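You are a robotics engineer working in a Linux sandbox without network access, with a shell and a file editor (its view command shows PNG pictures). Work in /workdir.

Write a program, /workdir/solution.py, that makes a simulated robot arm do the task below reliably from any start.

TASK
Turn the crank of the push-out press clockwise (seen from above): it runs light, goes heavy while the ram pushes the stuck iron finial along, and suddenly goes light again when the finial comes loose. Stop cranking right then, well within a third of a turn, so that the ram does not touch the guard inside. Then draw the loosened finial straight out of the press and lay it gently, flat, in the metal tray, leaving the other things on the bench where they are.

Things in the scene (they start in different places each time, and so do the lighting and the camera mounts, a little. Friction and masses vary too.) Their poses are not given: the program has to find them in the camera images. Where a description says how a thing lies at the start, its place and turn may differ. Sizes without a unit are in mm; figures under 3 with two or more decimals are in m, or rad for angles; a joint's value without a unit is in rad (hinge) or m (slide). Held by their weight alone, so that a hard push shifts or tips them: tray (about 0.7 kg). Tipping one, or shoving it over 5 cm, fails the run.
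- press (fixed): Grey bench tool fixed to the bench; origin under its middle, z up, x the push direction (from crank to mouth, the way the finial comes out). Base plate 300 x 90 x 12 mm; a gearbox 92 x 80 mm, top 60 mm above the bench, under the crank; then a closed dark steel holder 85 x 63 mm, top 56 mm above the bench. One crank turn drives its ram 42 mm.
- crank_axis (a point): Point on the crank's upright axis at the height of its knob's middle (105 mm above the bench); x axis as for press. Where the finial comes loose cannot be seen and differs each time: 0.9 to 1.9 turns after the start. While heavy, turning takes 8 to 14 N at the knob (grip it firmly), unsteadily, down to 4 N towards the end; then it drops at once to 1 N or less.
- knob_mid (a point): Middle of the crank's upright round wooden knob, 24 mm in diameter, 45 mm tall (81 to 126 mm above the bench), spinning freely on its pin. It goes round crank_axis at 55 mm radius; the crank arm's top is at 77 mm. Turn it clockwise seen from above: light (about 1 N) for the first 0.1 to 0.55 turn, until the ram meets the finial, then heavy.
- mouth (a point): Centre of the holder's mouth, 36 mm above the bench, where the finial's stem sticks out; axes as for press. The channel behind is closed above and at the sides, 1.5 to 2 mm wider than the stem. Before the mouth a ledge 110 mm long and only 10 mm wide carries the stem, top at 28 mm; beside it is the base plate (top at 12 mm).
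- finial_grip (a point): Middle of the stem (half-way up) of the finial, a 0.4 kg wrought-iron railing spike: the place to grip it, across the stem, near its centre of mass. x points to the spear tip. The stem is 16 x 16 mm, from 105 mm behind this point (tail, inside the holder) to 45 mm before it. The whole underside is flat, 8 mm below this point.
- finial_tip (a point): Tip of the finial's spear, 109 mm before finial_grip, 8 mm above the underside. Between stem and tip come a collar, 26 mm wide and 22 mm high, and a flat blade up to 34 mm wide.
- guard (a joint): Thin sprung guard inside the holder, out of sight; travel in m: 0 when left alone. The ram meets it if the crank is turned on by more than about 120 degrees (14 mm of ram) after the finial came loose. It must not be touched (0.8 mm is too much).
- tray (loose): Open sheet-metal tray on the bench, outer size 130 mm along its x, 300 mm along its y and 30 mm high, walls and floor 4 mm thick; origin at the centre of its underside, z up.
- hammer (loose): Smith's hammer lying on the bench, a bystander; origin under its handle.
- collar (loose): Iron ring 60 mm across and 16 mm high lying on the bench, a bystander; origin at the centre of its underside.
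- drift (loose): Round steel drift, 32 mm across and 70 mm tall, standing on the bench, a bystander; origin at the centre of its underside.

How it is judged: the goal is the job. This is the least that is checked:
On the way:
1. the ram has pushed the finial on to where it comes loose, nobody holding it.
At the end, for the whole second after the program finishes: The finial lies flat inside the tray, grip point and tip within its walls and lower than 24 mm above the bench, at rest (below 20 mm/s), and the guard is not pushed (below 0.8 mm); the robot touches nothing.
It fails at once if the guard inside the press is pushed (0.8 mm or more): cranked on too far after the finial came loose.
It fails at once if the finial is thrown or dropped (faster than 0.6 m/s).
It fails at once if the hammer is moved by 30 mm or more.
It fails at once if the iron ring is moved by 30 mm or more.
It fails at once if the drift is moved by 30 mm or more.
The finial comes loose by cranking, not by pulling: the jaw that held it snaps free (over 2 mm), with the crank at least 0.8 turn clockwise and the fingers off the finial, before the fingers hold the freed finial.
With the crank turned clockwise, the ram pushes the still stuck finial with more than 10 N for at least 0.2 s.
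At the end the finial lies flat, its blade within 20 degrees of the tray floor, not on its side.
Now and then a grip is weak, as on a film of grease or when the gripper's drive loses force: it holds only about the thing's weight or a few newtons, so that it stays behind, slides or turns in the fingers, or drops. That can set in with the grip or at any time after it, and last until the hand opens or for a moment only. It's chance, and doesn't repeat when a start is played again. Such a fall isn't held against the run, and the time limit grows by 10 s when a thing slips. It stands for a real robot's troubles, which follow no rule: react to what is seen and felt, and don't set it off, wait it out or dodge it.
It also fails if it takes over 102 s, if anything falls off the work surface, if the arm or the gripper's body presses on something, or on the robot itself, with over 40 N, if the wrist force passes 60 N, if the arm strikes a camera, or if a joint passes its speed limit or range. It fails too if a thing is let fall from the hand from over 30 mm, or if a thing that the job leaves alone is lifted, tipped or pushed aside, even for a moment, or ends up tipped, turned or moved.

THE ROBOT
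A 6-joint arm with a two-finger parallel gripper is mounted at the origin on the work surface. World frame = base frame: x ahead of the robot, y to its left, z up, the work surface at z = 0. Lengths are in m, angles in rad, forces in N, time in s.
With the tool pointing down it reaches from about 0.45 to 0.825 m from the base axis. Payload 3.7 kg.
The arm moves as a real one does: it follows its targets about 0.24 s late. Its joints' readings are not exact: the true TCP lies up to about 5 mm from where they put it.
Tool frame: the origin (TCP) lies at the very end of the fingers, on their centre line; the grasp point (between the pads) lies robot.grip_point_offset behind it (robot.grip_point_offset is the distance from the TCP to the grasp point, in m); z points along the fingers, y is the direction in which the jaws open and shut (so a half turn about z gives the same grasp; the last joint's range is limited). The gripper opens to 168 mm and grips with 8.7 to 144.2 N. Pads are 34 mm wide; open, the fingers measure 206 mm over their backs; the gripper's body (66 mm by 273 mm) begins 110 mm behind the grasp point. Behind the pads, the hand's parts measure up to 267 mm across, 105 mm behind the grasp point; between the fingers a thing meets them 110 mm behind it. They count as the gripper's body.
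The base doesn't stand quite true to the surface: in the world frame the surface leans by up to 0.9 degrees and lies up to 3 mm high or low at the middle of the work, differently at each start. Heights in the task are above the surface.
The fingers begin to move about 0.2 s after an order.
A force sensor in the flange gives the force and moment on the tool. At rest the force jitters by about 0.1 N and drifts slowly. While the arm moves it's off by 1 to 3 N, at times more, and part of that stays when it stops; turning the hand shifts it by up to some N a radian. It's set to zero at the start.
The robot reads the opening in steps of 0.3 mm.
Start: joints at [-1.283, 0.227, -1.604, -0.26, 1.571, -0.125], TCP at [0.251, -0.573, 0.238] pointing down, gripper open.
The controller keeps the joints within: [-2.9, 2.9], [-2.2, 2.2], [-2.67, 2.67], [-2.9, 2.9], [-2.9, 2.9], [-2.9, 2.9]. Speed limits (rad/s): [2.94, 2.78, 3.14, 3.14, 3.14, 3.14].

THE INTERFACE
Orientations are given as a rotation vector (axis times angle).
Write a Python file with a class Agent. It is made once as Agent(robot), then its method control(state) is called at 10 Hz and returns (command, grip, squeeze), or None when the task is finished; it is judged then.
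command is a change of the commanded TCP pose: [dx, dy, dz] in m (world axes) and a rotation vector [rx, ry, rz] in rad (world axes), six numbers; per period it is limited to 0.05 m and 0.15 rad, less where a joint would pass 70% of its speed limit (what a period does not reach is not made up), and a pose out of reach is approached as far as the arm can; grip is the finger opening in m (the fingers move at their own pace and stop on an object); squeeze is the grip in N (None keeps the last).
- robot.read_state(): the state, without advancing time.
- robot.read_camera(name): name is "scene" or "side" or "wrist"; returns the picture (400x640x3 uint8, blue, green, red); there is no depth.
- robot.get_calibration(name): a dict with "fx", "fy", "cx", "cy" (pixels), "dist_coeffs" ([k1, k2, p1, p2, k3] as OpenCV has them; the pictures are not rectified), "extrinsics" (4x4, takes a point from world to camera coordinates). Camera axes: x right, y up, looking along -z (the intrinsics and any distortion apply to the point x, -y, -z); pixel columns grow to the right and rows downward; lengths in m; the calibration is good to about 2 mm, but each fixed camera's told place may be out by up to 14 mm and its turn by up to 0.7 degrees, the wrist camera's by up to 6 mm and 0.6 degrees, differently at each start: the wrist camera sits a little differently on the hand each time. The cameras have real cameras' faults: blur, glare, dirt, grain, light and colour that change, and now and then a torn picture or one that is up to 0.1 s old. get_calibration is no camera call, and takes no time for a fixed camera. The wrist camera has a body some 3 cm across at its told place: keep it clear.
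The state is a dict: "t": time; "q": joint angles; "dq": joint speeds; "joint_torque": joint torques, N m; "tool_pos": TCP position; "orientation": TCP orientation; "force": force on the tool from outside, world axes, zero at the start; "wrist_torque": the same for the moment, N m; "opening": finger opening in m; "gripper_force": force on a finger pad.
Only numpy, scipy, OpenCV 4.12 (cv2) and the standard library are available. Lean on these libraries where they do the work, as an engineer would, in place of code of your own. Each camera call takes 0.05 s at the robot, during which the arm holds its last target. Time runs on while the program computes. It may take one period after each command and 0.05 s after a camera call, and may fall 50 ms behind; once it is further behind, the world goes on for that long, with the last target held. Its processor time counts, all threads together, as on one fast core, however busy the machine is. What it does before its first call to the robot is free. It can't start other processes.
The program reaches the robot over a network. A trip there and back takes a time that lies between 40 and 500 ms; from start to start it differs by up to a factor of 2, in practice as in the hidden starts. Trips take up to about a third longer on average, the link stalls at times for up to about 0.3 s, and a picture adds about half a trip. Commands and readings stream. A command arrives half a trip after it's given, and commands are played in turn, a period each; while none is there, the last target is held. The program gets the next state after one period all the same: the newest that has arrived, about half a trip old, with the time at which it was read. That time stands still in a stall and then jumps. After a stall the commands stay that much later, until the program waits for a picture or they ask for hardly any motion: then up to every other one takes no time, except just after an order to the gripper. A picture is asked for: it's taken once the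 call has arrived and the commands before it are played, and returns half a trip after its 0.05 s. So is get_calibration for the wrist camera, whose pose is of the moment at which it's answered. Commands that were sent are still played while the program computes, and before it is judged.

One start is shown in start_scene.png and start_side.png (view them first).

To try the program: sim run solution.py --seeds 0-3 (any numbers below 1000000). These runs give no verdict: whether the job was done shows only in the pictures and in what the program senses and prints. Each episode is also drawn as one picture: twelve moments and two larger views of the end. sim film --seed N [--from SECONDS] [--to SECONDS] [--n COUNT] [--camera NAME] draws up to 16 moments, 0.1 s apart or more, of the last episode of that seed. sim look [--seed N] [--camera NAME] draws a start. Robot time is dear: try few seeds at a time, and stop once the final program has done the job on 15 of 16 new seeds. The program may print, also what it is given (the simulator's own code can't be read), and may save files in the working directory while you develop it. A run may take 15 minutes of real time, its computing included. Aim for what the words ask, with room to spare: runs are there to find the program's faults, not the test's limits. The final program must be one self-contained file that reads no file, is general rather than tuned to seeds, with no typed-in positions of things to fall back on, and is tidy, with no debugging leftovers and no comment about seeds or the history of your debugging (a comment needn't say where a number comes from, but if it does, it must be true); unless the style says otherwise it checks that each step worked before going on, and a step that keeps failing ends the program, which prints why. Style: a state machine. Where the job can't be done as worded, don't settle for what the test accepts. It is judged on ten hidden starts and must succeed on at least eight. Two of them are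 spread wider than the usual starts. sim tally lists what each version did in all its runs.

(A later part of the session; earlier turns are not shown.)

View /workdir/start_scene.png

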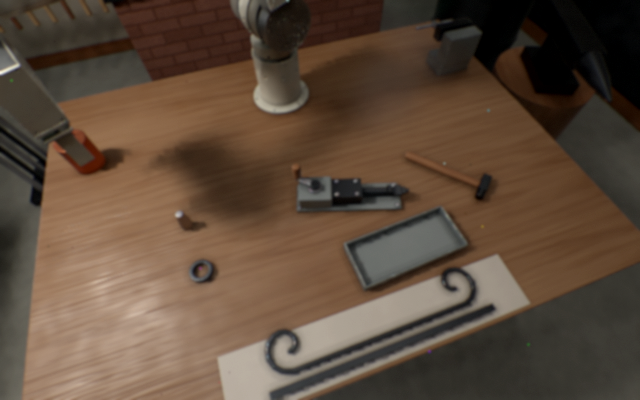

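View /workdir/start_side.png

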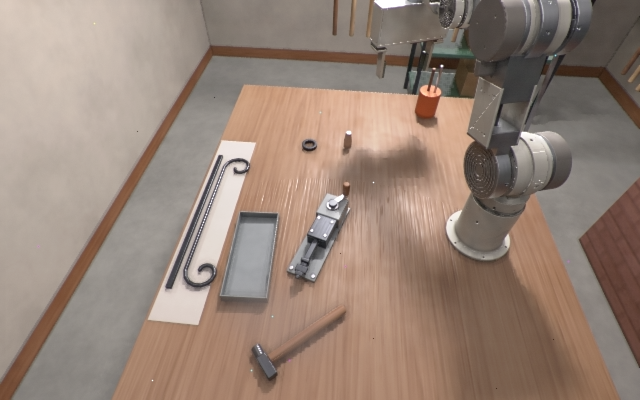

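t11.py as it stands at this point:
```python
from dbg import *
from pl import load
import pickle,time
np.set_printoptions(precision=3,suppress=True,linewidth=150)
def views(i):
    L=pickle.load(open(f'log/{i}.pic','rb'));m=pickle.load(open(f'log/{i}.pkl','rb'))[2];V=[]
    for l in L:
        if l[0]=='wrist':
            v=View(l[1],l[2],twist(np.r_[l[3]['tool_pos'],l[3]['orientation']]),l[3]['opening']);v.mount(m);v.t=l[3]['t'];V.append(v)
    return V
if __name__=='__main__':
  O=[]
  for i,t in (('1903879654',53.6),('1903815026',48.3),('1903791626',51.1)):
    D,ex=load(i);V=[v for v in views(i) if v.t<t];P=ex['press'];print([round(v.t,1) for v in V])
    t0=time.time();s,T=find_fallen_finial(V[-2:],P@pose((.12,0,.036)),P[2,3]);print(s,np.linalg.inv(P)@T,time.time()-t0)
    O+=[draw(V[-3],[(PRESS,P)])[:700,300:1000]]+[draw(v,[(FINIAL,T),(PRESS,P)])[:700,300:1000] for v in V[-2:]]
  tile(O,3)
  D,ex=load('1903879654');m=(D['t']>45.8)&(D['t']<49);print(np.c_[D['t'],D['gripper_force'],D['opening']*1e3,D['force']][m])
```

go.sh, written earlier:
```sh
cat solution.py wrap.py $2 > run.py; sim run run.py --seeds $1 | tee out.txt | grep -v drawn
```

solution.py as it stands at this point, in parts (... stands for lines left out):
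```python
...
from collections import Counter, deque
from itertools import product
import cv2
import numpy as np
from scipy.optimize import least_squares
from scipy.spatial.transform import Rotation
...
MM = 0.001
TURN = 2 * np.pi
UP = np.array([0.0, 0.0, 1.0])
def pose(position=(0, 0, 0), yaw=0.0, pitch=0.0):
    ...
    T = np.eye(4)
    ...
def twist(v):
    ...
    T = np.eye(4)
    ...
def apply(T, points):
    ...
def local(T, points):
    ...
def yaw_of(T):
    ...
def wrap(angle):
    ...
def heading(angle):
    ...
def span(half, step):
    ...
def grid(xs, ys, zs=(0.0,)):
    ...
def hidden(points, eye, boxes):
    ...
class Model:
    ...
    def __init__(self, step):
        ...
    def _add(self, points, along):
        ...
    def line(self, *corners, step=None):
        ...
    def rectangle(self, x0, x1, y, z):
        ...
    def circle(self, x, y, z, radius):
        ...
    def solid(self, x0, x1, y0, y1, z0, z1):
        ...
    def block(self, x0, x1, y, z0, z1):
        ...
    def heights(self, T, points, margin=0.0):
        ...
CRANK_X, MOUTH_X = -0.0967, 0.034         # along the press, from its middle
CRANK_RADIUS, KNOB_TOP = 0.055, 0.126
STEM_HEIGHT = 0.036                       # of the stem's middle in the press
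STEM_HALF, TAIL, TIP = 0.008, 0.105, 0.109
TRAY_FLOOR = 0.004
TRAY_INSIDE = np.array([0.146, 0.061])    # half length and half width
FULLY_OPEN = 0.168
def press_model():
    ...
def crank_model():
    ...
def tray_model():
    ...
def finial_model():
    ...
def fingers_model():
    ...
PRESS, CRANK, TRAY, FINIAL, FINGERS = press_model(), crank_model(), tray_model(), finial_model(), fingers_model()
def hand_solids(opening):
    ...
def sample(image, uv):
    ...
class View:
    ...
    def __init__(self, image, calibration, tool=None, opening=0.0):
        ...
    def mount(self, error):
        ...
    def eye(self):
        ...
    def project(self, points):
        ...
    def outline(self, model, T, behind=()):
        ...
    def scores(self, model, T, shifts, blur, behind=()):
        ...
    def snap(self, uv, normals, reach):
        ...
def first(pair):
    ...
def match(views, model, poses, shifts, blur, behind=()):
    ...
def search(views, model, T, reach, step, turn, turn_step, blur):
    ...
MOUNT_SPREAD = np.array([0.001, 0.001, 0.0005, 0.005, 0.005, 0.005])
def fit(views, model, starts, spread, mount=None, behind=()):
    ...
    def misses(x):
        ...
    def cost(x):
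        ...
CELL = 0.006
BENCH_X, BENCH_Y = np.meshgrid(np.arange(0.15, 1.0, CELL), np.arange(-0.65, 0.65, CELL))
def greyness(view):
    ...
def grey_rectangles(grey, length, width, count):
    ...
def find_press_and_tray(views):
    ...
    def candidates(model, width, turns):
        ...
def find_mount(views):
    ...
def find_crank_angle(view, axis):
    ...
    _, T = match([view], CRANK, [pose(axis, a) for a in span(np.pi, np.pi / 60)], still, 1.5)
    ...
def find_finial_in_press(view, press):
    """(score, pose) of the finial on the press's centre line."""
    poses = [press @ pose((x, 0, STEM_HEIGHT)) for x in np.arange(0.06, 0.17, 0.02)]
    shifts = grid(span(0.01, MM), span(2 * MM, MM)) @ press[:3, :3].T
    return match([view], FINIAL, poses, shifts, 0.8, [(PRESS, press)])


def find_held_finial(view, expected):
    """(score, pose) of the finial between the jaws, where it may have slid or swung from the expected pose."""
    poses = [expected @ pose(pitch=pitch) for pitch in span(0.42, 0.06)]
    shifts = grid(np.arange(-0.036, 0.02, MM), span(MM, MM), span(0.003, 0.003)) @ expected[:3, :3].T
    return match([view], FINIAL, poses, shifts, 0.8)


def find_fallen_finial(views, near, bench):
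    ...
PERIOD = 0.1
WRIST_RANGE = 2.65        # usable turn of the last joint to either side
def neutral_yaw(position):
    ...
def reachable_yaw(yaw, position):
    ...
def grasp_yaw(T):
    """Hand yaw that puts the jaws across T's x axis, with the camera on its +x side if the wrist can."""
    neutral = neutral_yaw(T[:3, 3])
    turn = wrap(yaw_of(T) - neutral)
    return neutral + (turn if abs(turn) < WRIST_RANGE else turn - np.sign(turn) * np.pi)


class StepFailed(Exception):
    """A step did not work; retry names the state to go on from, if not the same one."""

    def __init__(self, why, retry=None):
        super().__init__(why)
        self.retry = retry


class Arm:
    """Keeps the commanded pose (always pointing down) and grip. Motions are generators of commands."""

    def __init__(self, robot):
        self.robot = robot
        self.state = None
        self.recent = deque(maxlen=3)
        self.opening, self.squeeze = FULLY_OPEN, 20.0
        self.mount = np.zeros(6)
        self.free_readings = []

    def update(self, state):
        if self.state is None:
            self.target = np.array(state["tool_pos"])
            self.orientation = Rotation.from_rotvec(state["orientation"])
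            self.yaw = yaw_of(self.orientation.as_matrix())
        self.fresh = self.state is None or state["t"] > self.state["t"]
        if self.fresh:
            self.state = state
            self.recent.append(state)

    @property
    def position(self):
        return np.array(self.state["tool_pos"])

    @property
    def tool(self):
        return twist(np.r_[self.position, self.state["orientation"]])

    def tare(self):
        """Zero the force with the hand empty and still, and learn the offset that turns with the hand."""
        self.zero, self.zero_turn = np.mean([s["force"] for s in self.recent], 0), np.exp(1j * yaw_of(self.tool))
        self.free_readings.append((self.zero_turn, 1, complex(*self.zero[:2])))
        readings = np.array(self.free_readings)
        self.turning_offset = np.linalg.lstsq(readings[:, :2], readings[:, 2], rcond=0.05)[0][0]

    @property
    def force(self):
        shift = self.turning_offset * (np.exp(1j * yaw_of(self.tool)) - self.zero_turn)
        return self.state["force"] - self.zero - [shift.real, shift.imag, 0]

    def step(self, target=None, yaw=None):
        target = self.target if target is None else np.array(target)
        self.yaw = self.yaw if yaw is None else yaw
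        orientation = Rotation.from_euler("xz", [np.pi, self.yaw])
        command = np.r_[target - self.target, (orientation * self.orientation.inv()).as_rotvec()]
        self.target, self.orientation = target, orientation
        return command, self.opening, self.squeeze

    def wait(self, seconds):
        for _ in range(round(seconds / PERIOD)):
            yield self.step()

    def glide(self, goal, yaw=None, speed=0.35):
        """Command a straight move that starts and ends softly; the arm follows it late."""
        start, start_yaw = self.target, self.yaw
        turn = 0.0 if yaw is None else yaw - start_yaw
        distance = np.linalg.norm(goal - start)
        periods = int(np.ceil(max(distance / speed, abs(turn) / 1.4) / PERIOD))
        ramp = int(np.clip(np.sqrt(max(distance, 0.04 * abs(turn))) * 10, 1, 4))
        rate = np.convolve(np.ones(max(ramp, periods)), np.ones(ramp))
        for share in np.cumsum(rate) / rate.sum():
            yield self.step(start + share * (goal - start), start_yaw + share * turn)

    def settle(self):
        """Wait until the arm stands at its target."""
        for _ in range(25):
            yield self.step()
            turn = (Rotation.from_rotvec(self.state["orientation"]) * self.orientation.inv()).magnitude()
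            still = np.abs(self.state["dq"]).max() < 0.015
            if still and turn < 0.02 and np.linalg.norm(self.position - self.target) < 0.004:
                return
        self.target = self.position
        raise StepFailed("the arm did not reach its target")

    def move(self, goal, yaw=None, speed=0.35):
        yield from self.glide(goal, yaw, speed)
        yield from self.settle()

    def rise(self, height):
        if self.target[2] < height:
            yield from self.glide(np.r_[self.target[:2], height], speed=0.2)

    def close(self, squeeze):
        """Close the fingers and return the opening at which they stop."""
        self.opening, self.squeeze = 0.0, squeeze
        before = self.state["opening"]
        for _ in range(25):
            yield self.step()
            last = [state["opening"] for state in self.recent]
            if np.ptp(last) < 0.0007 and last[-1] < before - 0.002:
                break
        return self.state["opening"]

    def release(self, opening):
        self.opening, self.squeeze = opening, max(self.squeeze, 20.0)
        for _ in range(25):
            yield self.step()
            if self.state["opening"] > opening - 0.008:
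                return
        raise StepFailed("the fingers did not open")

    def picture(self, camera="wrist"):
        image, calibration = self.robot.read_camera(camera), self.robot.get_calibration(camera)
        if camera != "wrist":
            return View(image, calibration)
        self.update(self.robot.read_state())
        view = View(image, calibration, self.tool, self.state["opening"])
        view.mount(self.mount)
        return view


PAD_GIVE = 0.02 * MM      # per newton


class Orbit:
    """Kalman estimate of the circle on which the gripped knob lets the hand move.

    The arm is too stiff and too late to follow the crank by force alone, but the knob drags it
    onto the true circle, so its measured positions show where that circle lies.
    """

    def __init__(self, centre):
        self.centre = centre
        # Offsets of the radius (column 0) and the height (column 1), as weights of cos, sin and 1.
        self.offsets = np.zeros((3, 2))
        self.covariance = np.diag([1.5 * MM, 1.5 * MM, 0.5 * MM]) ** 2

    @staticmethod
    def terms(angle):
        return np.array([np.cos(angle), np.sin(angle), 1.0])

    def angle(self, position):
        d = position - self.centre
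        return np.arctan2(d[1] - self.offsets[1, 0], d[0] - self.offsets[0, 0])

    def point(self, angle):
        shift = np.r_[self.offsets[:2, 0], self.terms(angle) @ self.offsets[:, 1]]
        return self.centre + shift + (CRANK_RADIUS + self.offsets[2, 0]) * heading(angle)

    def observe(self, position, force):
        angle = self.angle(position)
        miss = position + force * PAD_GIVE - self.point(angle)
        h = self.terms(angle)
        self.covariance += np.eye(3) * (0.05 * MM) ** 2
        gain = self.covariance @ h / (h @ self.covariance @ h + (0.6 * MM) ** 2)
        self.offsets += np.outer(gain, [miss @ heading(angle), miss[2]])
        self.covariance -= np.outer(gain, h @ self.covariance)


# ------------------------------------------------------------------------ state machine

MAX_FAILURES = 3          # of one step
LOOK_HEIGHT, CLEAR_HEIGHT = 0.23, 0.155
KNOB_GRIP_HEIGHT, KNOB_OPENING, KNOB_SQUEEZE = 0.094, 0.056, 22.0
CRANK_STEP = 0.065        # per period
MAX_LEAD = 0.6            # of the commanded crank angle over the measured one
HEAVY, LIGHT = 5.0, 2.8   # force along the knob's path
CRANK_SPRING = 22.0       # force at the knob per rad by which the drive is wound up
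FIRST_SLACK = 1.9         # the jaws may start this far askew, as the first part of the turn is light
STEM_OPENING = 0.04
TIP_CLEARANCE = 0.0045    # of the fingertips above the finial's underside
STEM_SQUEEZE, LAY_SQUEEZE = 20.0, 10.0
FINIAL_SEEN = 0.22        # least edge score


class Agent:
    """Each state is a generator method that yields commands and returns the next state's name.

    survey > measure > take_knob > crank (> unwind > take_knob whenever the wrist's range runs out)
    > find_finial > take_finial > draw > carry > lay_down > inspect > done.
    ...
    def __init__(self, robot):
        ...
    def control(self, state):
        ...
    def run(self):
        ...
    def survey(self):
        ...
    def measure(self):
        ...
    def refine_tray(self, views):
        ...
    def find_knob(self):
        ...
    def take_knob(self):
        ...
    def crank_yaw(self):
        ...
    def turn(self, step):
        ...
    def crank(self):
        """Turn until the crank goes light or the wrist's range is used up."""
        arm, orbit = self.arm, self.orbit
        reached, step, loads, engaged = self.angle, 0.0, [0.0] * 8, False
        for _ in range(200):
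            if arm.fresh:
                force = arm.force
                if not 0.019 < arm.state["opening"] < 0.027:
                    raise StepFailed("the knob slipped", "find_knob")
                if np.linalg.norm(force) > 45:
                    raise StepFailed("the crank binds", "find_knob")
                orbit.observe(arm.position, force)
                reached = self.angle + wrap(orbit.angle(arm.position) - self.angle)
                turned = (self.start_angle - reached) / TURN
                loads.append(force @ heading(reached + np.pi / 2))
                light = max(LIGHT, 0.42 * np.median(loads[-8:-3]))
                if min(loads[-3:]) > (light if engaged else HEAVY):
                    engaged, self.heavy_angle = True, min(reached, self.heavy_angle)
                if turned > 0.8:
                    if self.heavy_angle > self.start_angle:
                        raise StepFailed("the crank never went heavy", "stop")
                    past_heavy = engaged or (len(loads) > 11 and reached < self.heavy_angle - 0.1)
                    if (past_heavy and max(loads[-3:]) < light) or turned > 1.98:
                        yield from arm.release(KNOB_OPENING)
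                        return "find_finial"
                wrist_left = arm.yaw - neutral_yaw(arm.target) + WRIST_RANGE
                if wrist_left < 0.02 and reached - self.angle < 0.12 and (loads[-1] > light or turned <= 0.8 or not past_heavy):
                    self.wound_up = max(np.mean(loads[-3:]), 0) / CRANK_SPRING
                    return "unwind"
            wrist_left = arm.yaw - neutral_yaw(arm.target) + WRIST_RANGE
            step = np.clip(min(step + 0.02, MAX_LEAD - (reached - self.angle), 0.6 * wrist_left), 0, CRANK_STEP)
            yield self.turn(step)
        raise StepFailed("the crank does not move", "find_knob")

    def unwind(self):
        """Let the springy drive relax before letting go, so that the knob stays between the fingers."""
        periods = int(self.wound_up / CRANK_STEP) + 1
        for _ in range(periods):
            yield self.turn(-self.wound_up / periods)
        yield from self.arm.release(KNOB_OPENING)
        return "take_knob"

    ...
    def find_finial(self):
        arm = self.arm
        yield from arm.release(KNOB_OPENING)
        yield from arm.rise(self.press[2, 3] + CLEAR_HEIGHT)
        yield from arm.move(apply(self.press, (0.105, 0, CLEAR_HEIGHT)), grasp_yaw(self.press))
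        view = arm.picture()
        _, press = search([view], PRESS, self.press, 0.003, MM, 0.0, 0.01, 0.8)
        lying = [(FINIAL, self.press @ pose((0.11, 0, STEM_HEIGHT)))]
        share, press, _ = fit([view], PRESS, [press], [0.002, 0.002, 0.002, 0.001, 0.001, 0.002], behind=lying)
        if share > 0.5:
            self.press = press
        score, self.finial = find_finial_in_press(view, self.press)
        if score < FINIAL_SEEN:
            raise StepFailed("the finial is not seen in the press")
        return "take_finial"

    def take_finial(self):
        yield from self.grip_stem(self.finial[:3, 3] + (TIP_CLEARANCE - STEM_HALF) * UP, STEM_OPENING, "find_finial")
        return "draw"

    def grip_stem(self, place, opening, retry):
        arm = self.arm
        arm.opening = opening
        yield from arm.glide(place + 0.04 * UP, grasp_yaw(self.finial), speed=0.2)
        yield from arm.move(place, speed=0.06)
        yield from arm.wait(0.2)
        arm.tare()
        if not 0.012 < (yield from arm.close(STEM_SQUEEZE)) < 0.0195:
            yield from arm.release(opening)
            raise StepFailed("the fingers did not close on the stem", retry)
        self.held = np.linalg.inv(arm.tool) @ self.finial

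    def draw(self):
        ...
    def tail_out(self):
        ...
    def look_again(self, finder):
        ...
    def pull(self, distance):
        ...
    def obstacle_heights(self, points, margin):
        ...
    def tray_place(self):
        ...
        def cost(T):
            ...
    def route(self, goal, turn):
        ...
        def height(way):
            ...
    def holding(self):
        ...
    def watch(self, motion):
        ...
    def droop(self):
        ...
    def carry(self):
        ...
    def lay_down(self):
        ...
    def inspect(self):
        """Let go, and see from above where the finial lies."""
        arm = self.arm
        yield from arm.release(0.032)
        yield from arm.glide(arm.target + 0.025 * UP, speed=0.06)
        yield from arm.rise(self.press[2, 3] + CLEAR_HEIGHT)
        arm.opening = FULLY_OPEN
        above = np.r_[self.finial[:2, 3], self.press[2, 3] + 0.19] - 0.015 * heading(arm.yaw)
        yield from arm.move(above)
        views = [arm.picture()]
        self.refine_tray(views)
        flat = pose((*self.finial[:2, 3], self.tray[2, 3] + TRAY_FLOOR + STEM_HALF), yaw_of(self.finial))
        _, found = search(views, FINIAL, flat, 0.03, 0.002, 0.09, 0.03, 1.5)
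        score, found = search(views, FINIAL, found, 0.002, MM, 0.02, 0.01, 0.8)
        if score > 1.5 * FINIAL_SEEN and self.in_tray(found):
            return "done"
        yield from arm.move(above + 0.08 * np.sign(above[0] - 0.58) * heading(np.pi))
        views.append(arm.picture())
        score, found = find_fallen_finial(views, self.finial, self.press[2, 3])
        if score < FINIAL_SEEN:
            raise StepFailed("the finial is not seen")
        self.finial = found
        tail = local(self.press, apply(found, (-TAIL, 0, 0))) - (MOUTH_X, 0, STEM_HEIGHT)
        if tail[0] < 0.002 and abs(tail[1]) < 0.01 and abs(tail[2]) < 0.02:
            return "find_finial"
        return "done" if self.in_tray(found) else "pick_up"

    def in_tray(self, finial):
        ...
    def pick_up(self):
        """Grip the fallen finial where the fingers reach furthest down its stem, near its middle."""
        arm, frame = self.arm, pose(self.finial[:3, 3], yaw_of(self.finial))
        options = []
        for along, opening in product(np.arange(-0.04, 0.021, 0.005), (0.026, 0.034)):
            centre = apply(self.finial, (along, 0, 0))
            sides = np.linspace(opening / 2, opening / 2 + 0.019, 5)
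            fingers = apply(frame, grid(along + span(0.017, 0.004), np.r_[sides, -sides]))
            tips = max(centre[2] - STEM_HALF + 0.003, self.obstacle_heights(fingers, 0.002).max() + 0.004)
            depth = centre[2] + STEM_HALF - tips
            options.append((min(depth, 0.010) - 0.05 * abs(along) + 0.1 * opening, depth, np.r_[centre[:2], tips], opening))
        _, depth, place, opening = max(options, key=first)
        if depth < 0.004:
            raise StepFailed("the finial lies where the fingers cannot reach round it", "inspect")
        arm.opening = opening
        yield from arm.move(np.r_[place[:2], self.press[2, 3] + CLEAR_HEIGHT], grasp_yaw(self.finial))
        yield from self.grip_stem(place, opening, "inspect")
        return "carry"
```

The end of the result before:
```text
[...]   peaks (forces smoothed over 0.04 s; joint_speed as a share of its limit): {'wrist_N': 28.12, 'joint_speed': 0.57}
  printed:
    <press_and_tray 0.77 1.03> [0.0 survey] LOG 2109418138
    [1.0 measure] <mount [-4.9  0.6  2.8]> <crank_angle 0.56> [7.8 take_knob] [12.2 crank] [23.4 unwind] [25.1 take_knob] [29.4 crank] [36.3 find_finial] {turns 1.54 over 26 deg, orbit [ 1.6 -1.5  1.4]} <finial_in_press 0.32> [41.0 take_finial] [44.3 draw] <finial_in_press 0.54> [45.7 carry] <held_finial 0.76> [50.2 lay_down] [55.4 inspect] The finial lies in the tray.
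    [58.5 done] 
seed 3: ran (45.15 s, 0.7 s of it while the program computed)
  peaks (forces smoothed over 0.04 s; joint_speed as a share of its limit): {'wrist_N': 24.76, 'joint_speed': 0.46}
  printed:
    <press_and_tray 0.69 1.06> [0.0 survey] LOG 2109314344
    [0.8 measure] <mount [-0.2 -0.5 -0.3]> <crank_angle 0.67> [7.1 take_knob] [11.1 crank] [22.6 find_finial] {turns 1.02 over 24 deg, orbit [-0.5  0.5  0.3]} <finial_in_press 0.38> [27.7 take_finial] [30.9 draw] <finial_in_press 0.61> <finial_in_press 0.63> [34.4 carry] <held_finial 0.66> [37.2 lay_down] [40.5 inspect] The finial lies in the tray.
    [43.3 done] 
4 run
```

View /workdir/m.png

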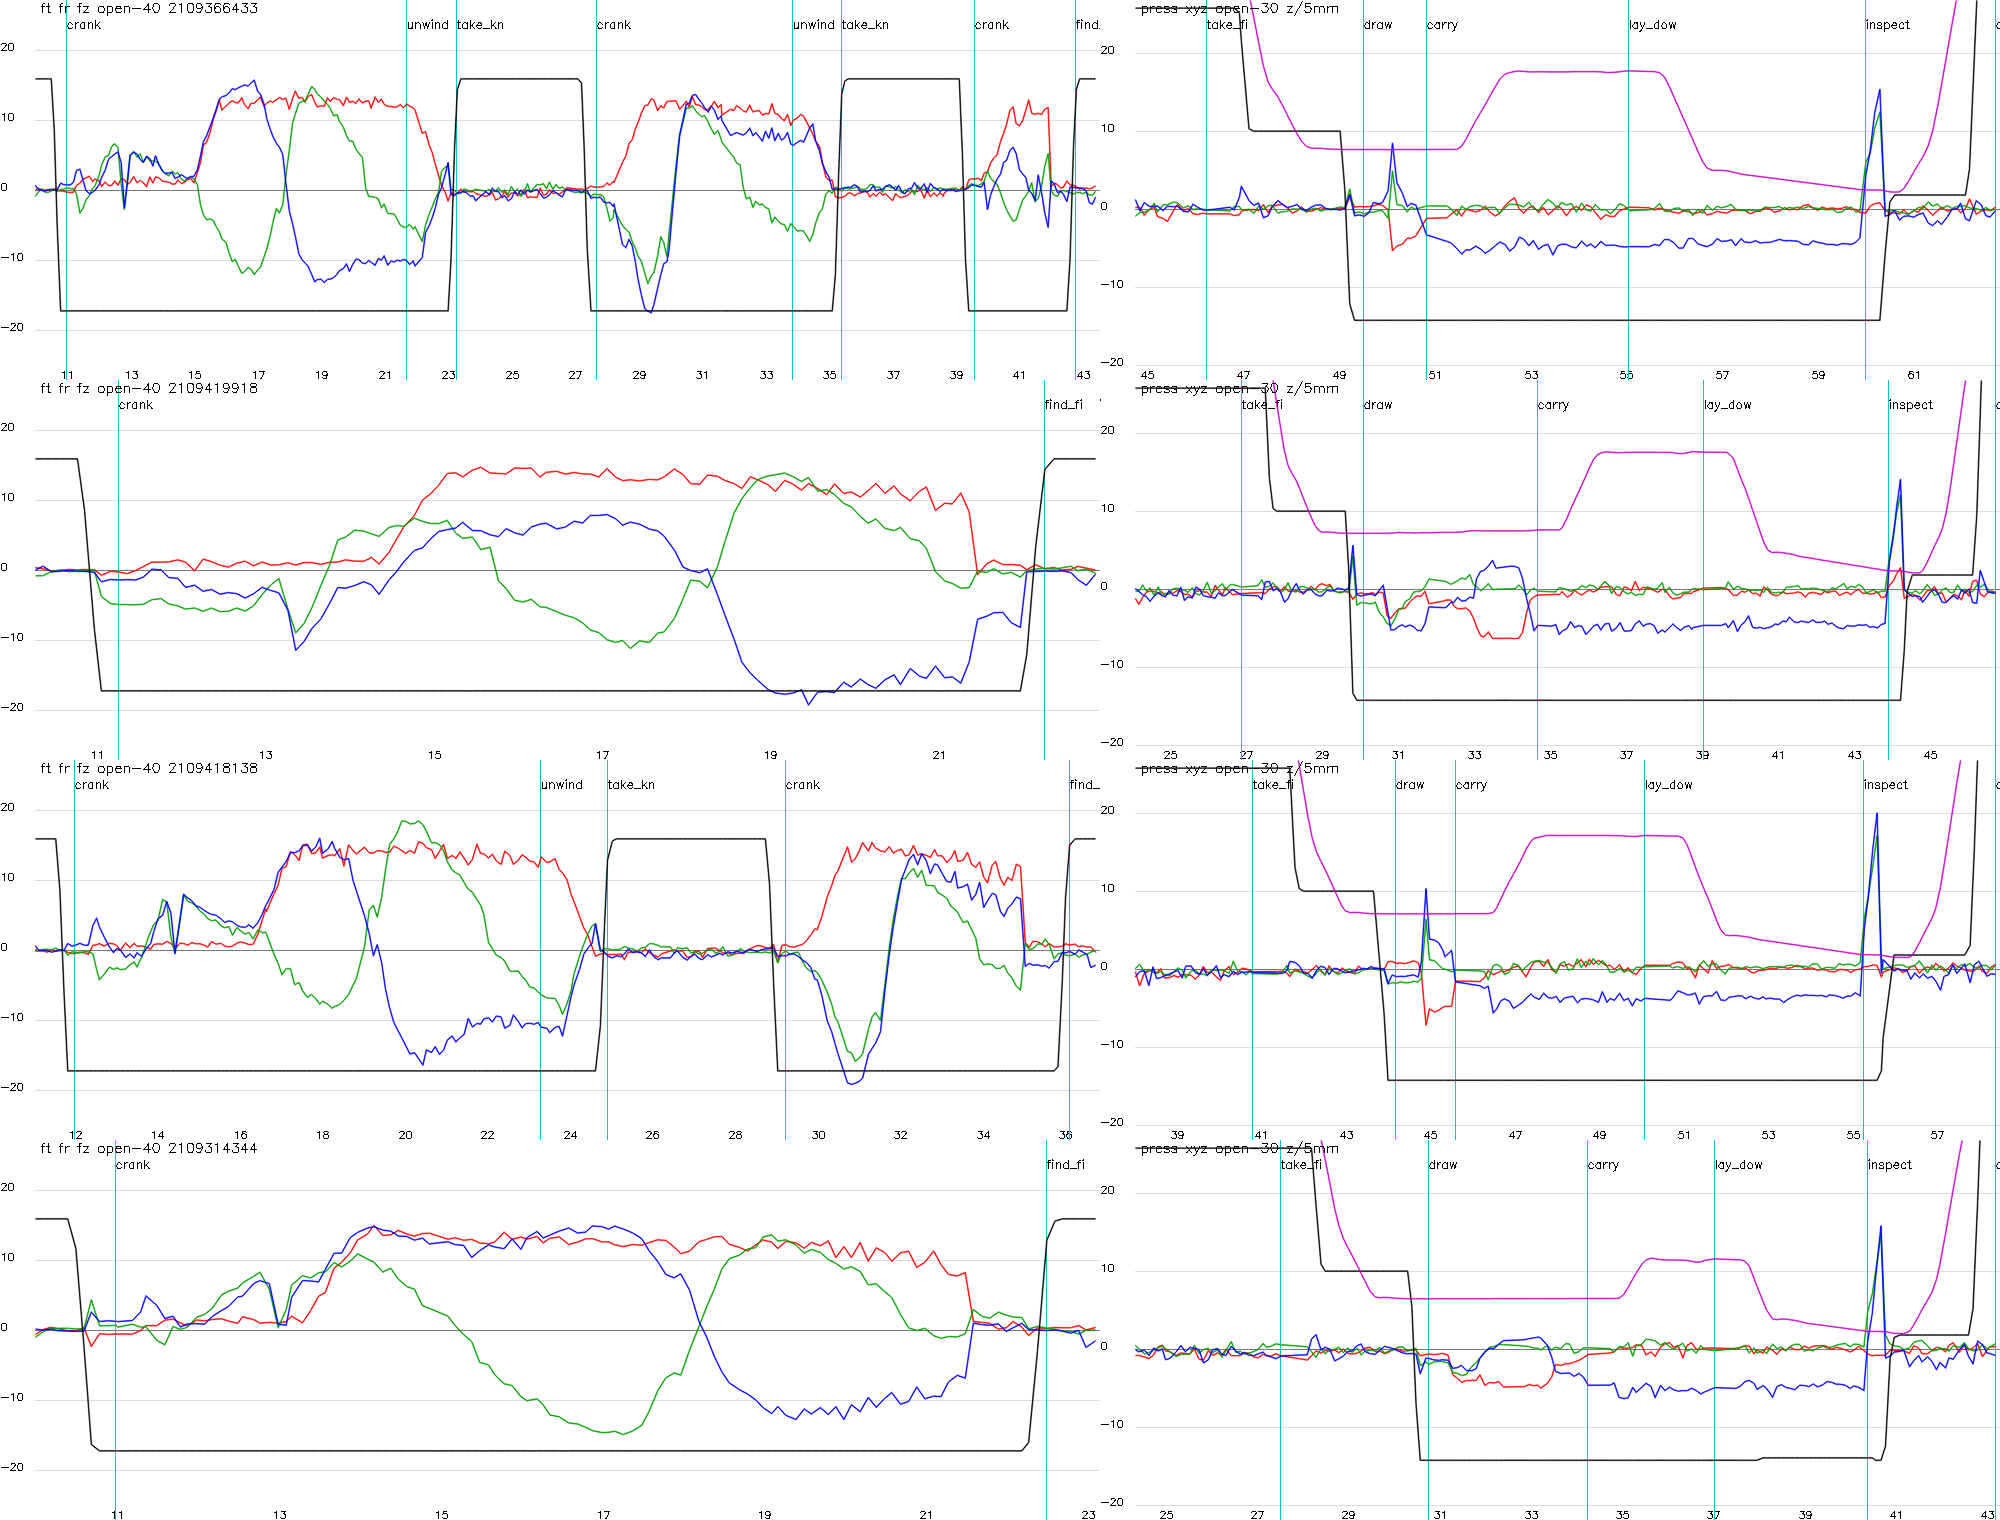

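```bash
cd /workdir; cat > t13.py <<'E'
from t11 import *
import re,sys
ids=sys.argv[1:] or re.findall(r'LOG (\d+)',open('out.txt').read())
O=[];O2=[]
for i in ids:
    D,ex=load(i);P=ex['press'];V=views(i);t=D['t'][D['name']=='take_finial'][0];v=min(V,key=lambda v:abs(v.t-t))
    s,T=find_finial_in_press(v,P);print(s,local(P,T[:3,3]))
    k=np.where(D['name']=='inspect')[0]
    if len(k): k=k[0];print(' contact', (D['tool_pos'][k,2]-.0045-.004-ex['tray'][2,3])*1e3, 'grip z',local(P,D['tool_pos'][D['name']=='draw'][0])*1e3)
    O.append(draw(v,[(FINIAL,T),(PRESS,P)])[:660,420:900]);O2.append(draw(V[-1],[(TRAY,ex['tray'])])[:660,420:900])
tile(O+O2,len(O))
E
python3 t13.py; grep drawn out.txt
```

View /workdir/m.png

```text
0.23343293514877336 [0.134 0.002 0.036]
 contact -2.490645168698382 grip z [133.975   1.97   32.653]
0.46558994400786435 [0.101 0.002 0.036]
 contact 1.4508838365327477 grip z [100.579   1.851  33.063]
0.31652212383214695 [0.133 0.002 0.036]
 contact -2.1862791874185756 grip z [132.968   1.928  32.681]
0.3835455730068921 [0.106 0.002 0.036]
 contact 2.7046110804033847 grip z [105.924   1.943  32.663]
seed 0 drawn, picture: /workdir/pics/film_30_0.png
seed 1 drawn, picture: /workdir/pics/film_30_1.png
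seed 2 drawn, picture: /workdir/pics/film_30_2.png
seed 3 drawn, picture: /workdir/pics/film_30_3.png
```

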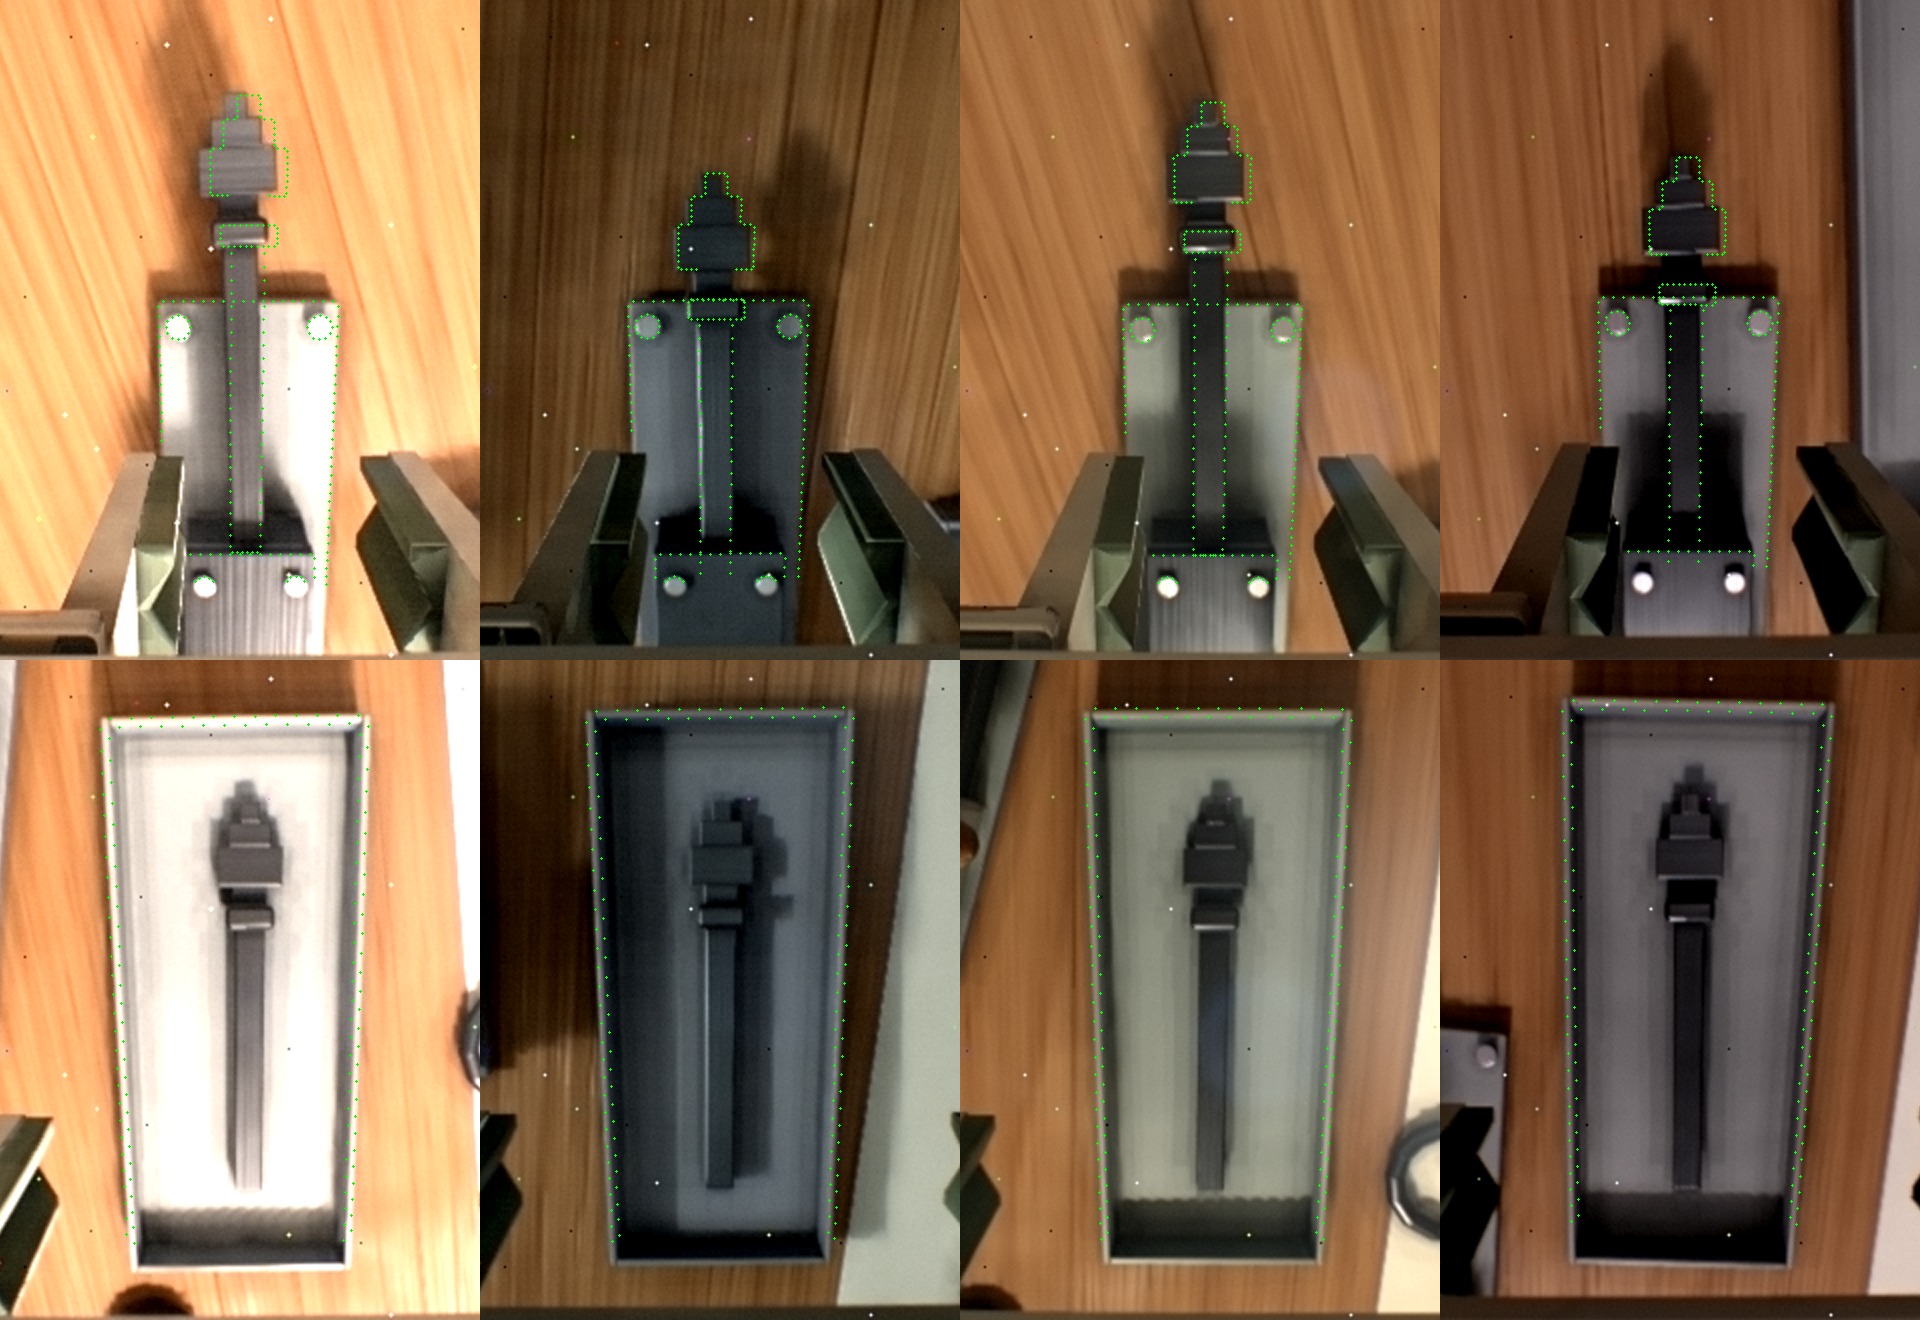

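```bash
cd /workdir; cat > ed.py <<'E'
s=open('solution.py').read()
def rep(a,b):
    global s
    assert s.count(a)==1,a
    s=s.replace(a,b)
def between(a,b,new):
    global s
    i=s.index(a);j=s.index(b,i);s=s[:i]+new+s[j:]
def save(): open('solution.py','w').write(s)
E
python3 - <<'E'
exec(open('ed.py').read())
between('    """(score, pose) of the finial on the press','def find_held','''    """(score, pose) of the finial on the ledge, where it can lie a little askew."""
    poses = [press @ pose((MOUTH_X, 0, STEM_HEIGHT), skew) @ pose((out, 0, 0))
             for skew in span(0.075, 0.015) for out in np.arange(0.03, 0.13, 0.03)]
    shifts = grid(span(0.015, MM), span(2 * MM, MM)) @ press[:3, :3].T
    return match([view], FINIAL, poses, shifts, 0.8, [(PRESS, press)])


''')
rep("""        periods = int(np.ceil(max(distance / speed, abs(turn) / 1.4) / PERIOD))
""","""        wrist_turn = turn - (neutral_yaw(goal) - neutral_yaw(start))
        periods = int(np.ceil(max(distance / speed, abs(turn) / 1.4, abs(wrist_turn) / 1.7) / PERIOD))
""")
rep("""        if self.state is None:
            self.target = np.array(state["tool_pos"])
            self.orientation = Rotation.from_rotvec(state["orientation"])
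            self.yaw = yaw_of(self.orientation.as_matrix())
""","""        if self.state is None:
            self.target = np.array(state["tool_pos"])
            self.orientation = Rotation.from_rotvec(state["orientation"])
            self.yaw = yaw_of(self.orientation.as_matrix())
""")
between("        reached, step, loads, engaged","    def unwind",'''        reached, step, loads, engaged = self.angle, 0.0, [0.0] * 5, False
        for _ in range(200):
            wrist_left = arm.yaw - neutral_yaw(arm.target) + WRIST_RANGE
            if arm.fresh:
                force = arm.force
                if not 0.019 < arm.state["opening"] < 0.027:
                    raise StepFailed("the knob slipped", "find_knob")
                if np.linalg.norm(force) > 45:
                    raise StepFailed("the crank binds", "find_knob")
                orbit.observe(arm.position, force)
                reached = self.angle + wrap(orbit.angle(arm.position) - self.angle)
                turns = (self.start_angle - reached) / TURN
                loads.append(force @ heading(reached + np.pi / 2))
                light = max(LIGHT, 0.42 * np.median(loads[-8:-3]))
                if min(loads[-3:]) > (light if engaged else HEAVY):
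                    engaged, self.heavy_angle = True, min(reached, self.heavy_angle)
                if turns > EARLIEST_TURNS and np.isinf(self.heavy_angle):
                    raise StepFailed("the crank never went heavy", "stop")
                # After a new grip the crank is light until it is back where it was last heavy.
                due_heavy = turns > EARLIEST_TURNS and (engaged or (len(loads) > 8 and reached < self.heavy_angle - 0.1))
                if (due_heavy and max(loads[-3:]) < light) or turns > LATEST_TURNS:
                    return "find_finial"
                if wrist_left < 0.02 and reached - self.angle < 0.12 and not (due_heavy and loads[-1] < light):
                    self.wound_up = max(np.mean(loads[-3:]), 0) / CRANK_SPRING
                    return "unwind"
            step = np.clip(min(step + 0.02, MAX_LEAD - (reached - self.angle), 0.6 * wrist_left), 0, CRANK_STEP)
            yield self.turn(step)
        raise StepFailed("the crank does not move", "find_knob")

''')
rep("FIRST_SLACK =","EARLIEST_TURNS, LATEST_TURNS = 0.8, 1.98      # between which the finial comes loose\nFIRST_SLACK =")
between("        score, self.finial = find_finial_in_press(view, self.press)","    def grip_stem",'''        score, self.finial = find_finial_in_press(view, self.press)
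        if score < FINIAL_SEEN:
            self.finial = self.press @ pose((0.14, 0, STEM_HEIGHT))
            raise StepFailed("the finial is not seen on the ledge", "inspect")
        return "take_finial"

    def take_finial(self):
        """Grip on the press's centre line, which sets the finial straight."""
        self.finial = self.press @ pose((local(self.press, self.finial[:3, 3])[0], 0, STEM_HEIGHT))
        yield from self.grip_stem(self.finial[:3, 3] + (TIP_CLEARANCE - STEM_HALF) * UP, STEM_OPENING, "find_finial")
        return "draw"

''')
rep("centre[2] - STEM_HALF + 0.003, self.obstacle_heights(fingers, 0.002).max() + 0.004)","centre[2] - STEM_HALF, self.obstacle_heights(fingers, 0.002).max()) + TIP_CLEARANCE")
rep("FINIAL_SEEN = 0.22 ","FINIAL_SEEN = 0.28 ")
rep("score > 1.5 * FINIAL_SEEN and","score > 1.2 * FINIAL_SEEN and")
save()
E
cat > inj.py <<'E'

_B=Agent
class Agent(_B):
    PLAN=[('carry',0,8),('carry',17,6),('crank',75,6),('carry',24,6)]
    def control(s,st):
        out=_B.control(s,st)
        if not hasattr(s,'_k'): s._k=0; s._p=None
        if s._p is None and hasattr(s,'press'):
            x=s.press[:2,3]; s._p=s.PLAN[int(np.argmin([np.linalg.norm(x-q) for q in ((.532,-.024),(.521,.093),(.536,.032),(.526,-.103))]))] if s.name=='take_knob' else None
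        if out is None or s._p is None: return out
        n,a,d=s._p
        if s.name==n or s._k>a: s._k+=1
        if a<s._k<=a+d:
            if s._k==a+1: print('!!INJECT',end=' ')
            return out[0],(0.05 if n=='crank' else 0.026),out[2]
        return out
E
sh go.sh 0-3 inj.py; grep drawn out.txt
```

```text
seed 0: ran (82.7 s, 2.01 s of it while the program computed)
  peaks (forces smoothed over 0.04 s; joint_speed as a share of its limit): {'wrist_N': 29.78, 'joint_speed': 0.48}
  printed:
    <press_and_tray 0.78 1.00> [0.0 survey] LOG 2215071851
    [0.8 measure] <mount [-3.6  0.7  0.4]> <crank_angle 0.56> [7.2 take_knob] [11.4 crank] [22.1 unwind] [23.7 take_knob] [28.1 crank] [34.3 unwind] [35.9 take_knob] [40.1 crank] [42.7 find_finial] {turns 1.66 over 27 deg, orbit [ 0.4 -0.5  1. ]} <finial_in_press 0.57> [46.6 take_finial] [49.9 draw] <finial_in_press 0.51> draw failed: the finial slid in the fingers
    [52.0 take_finial] [54.7 draw] <finial_in_press 0.53> [56.0 carry] !!INJECT carry failed: the finial slipped out of the fingers
    [57.6 inspect] <fallen_finial 0.54> [61.4 pick_up] [66.9 carry] <held_finial 0.72> [71.2 lay_down] [77.9 inspect] The finial lies in the tray.
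    [81.0 done] 
seed 1: ran (58.6 s, 2.09 s of it while the program computed)
  peaks (forces smoothed over 0.04 s; joint_speed as a share of its limit): {'wrist_N': 31.6, 'joint_speed': 0.5}
  printed:
    <press_and_tray 0.78 1.06> [0.0 survey] LOG 2215081875
    [0.8 measure] <mount [-2.9 -4.7  0.8]> <crank_angle 0.68> [7.5 take_knob] [11.3 crank] [21.7 find_finial] {turns 1.00 over 25 deg, orbit [1.7 0.2 0.7]} <finial_in_press 0.58> [26.9 take_finial] [30.3 draw] <finial_in_press 0.61> <finial_in_press 0.60> [33.8 carry] !!INJECT carry failed: the finial slipped out of the fingers
    [36.9 inspect] <fallen_finial 0.67> [40.9 pick_up] [46.5 carry] <held_finial 0.65> [49.7 lay_down] [54.0 inspect] The finial lies in the tray.
    [56.9 done] 
seed 2: ran (69.83 s, 0.91 s of it while the program computed)
  peaks (forces smoothed over 0.04 s; joint_speed as a share of its limit): {'wrist_N': 29.48, 'joint_speed': 0.5}
  printed:
    <press_and_tray 0.77 1.03> [0.0 survey] LOG 2215149906
    [1.0 measure] <mount [-4.9  0.6  2.8]> <crank_angle 0.53> [7.9 take_knob] [12.4 crank] !!INJECT crank failed: the knob slipped
    [20.6 find_knob] <crank_angle 0.59> [23.1 take_knob] [27.4 crank] [33.5 unwind] [35.1 take_knob] [39.3 crank] [45.0 find_finial] {turns 1.52 over 29 deg, orbit [ 1.6 -1.4  2.4]} <finial_in_press 0.52> [50.2 take_finial] [53.7 draw] <finial_in_press 0.54> [55.3 carry] <held_finial 0.76> [59.8 lay_down] [65.0 inspect] The finial lies in the tray.
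    [67.9 done] 
seed 3: ran (45.39 s, 2.05 s of it while the program computed)
  peaks (forces smoothed over 0.04 s; joint_speed as a share of its limit): {'wrist_N': 24.89, 'joint_speed': 0.45}
  printed:
    <press_and_tray 0.69 1.06> [0.0 survey] LOG 2215149851
    [0.8 measure] <mount [-0.2 -0.5 -0.3]> <crank_angle 0.67> [7.1 take_knob] [11.1 crank] [21.9 find_finial] {turns 1.02 over 24 deg, orbit [-0.6  0.5  0.4]} <finial_in_press 0.60> [27.7 take_finial] [31.1 draw] <finial_in_press 0.64> <finial_in_press 0.64> [34.7 carry] !!INJECT <held_finial 0.05> <held_finial 0.05> lay_down failed: the finial is neither seen nor felt in the hand
    [38.1 inspect] <fallen_finial 0.63> The finial lies in the tray.
    [42.5 done] 
4 run
seed 0 drawn, picture: /workdir/pics/film_34_0.png
seed 1 drawn, picture: /workdir/pics/film_34_1.png
seed 2 drawn, picture: /workdir/pics/film_34_2.png
seed 3 drawn, picture: /workdir/pics/film_34_3.png
```

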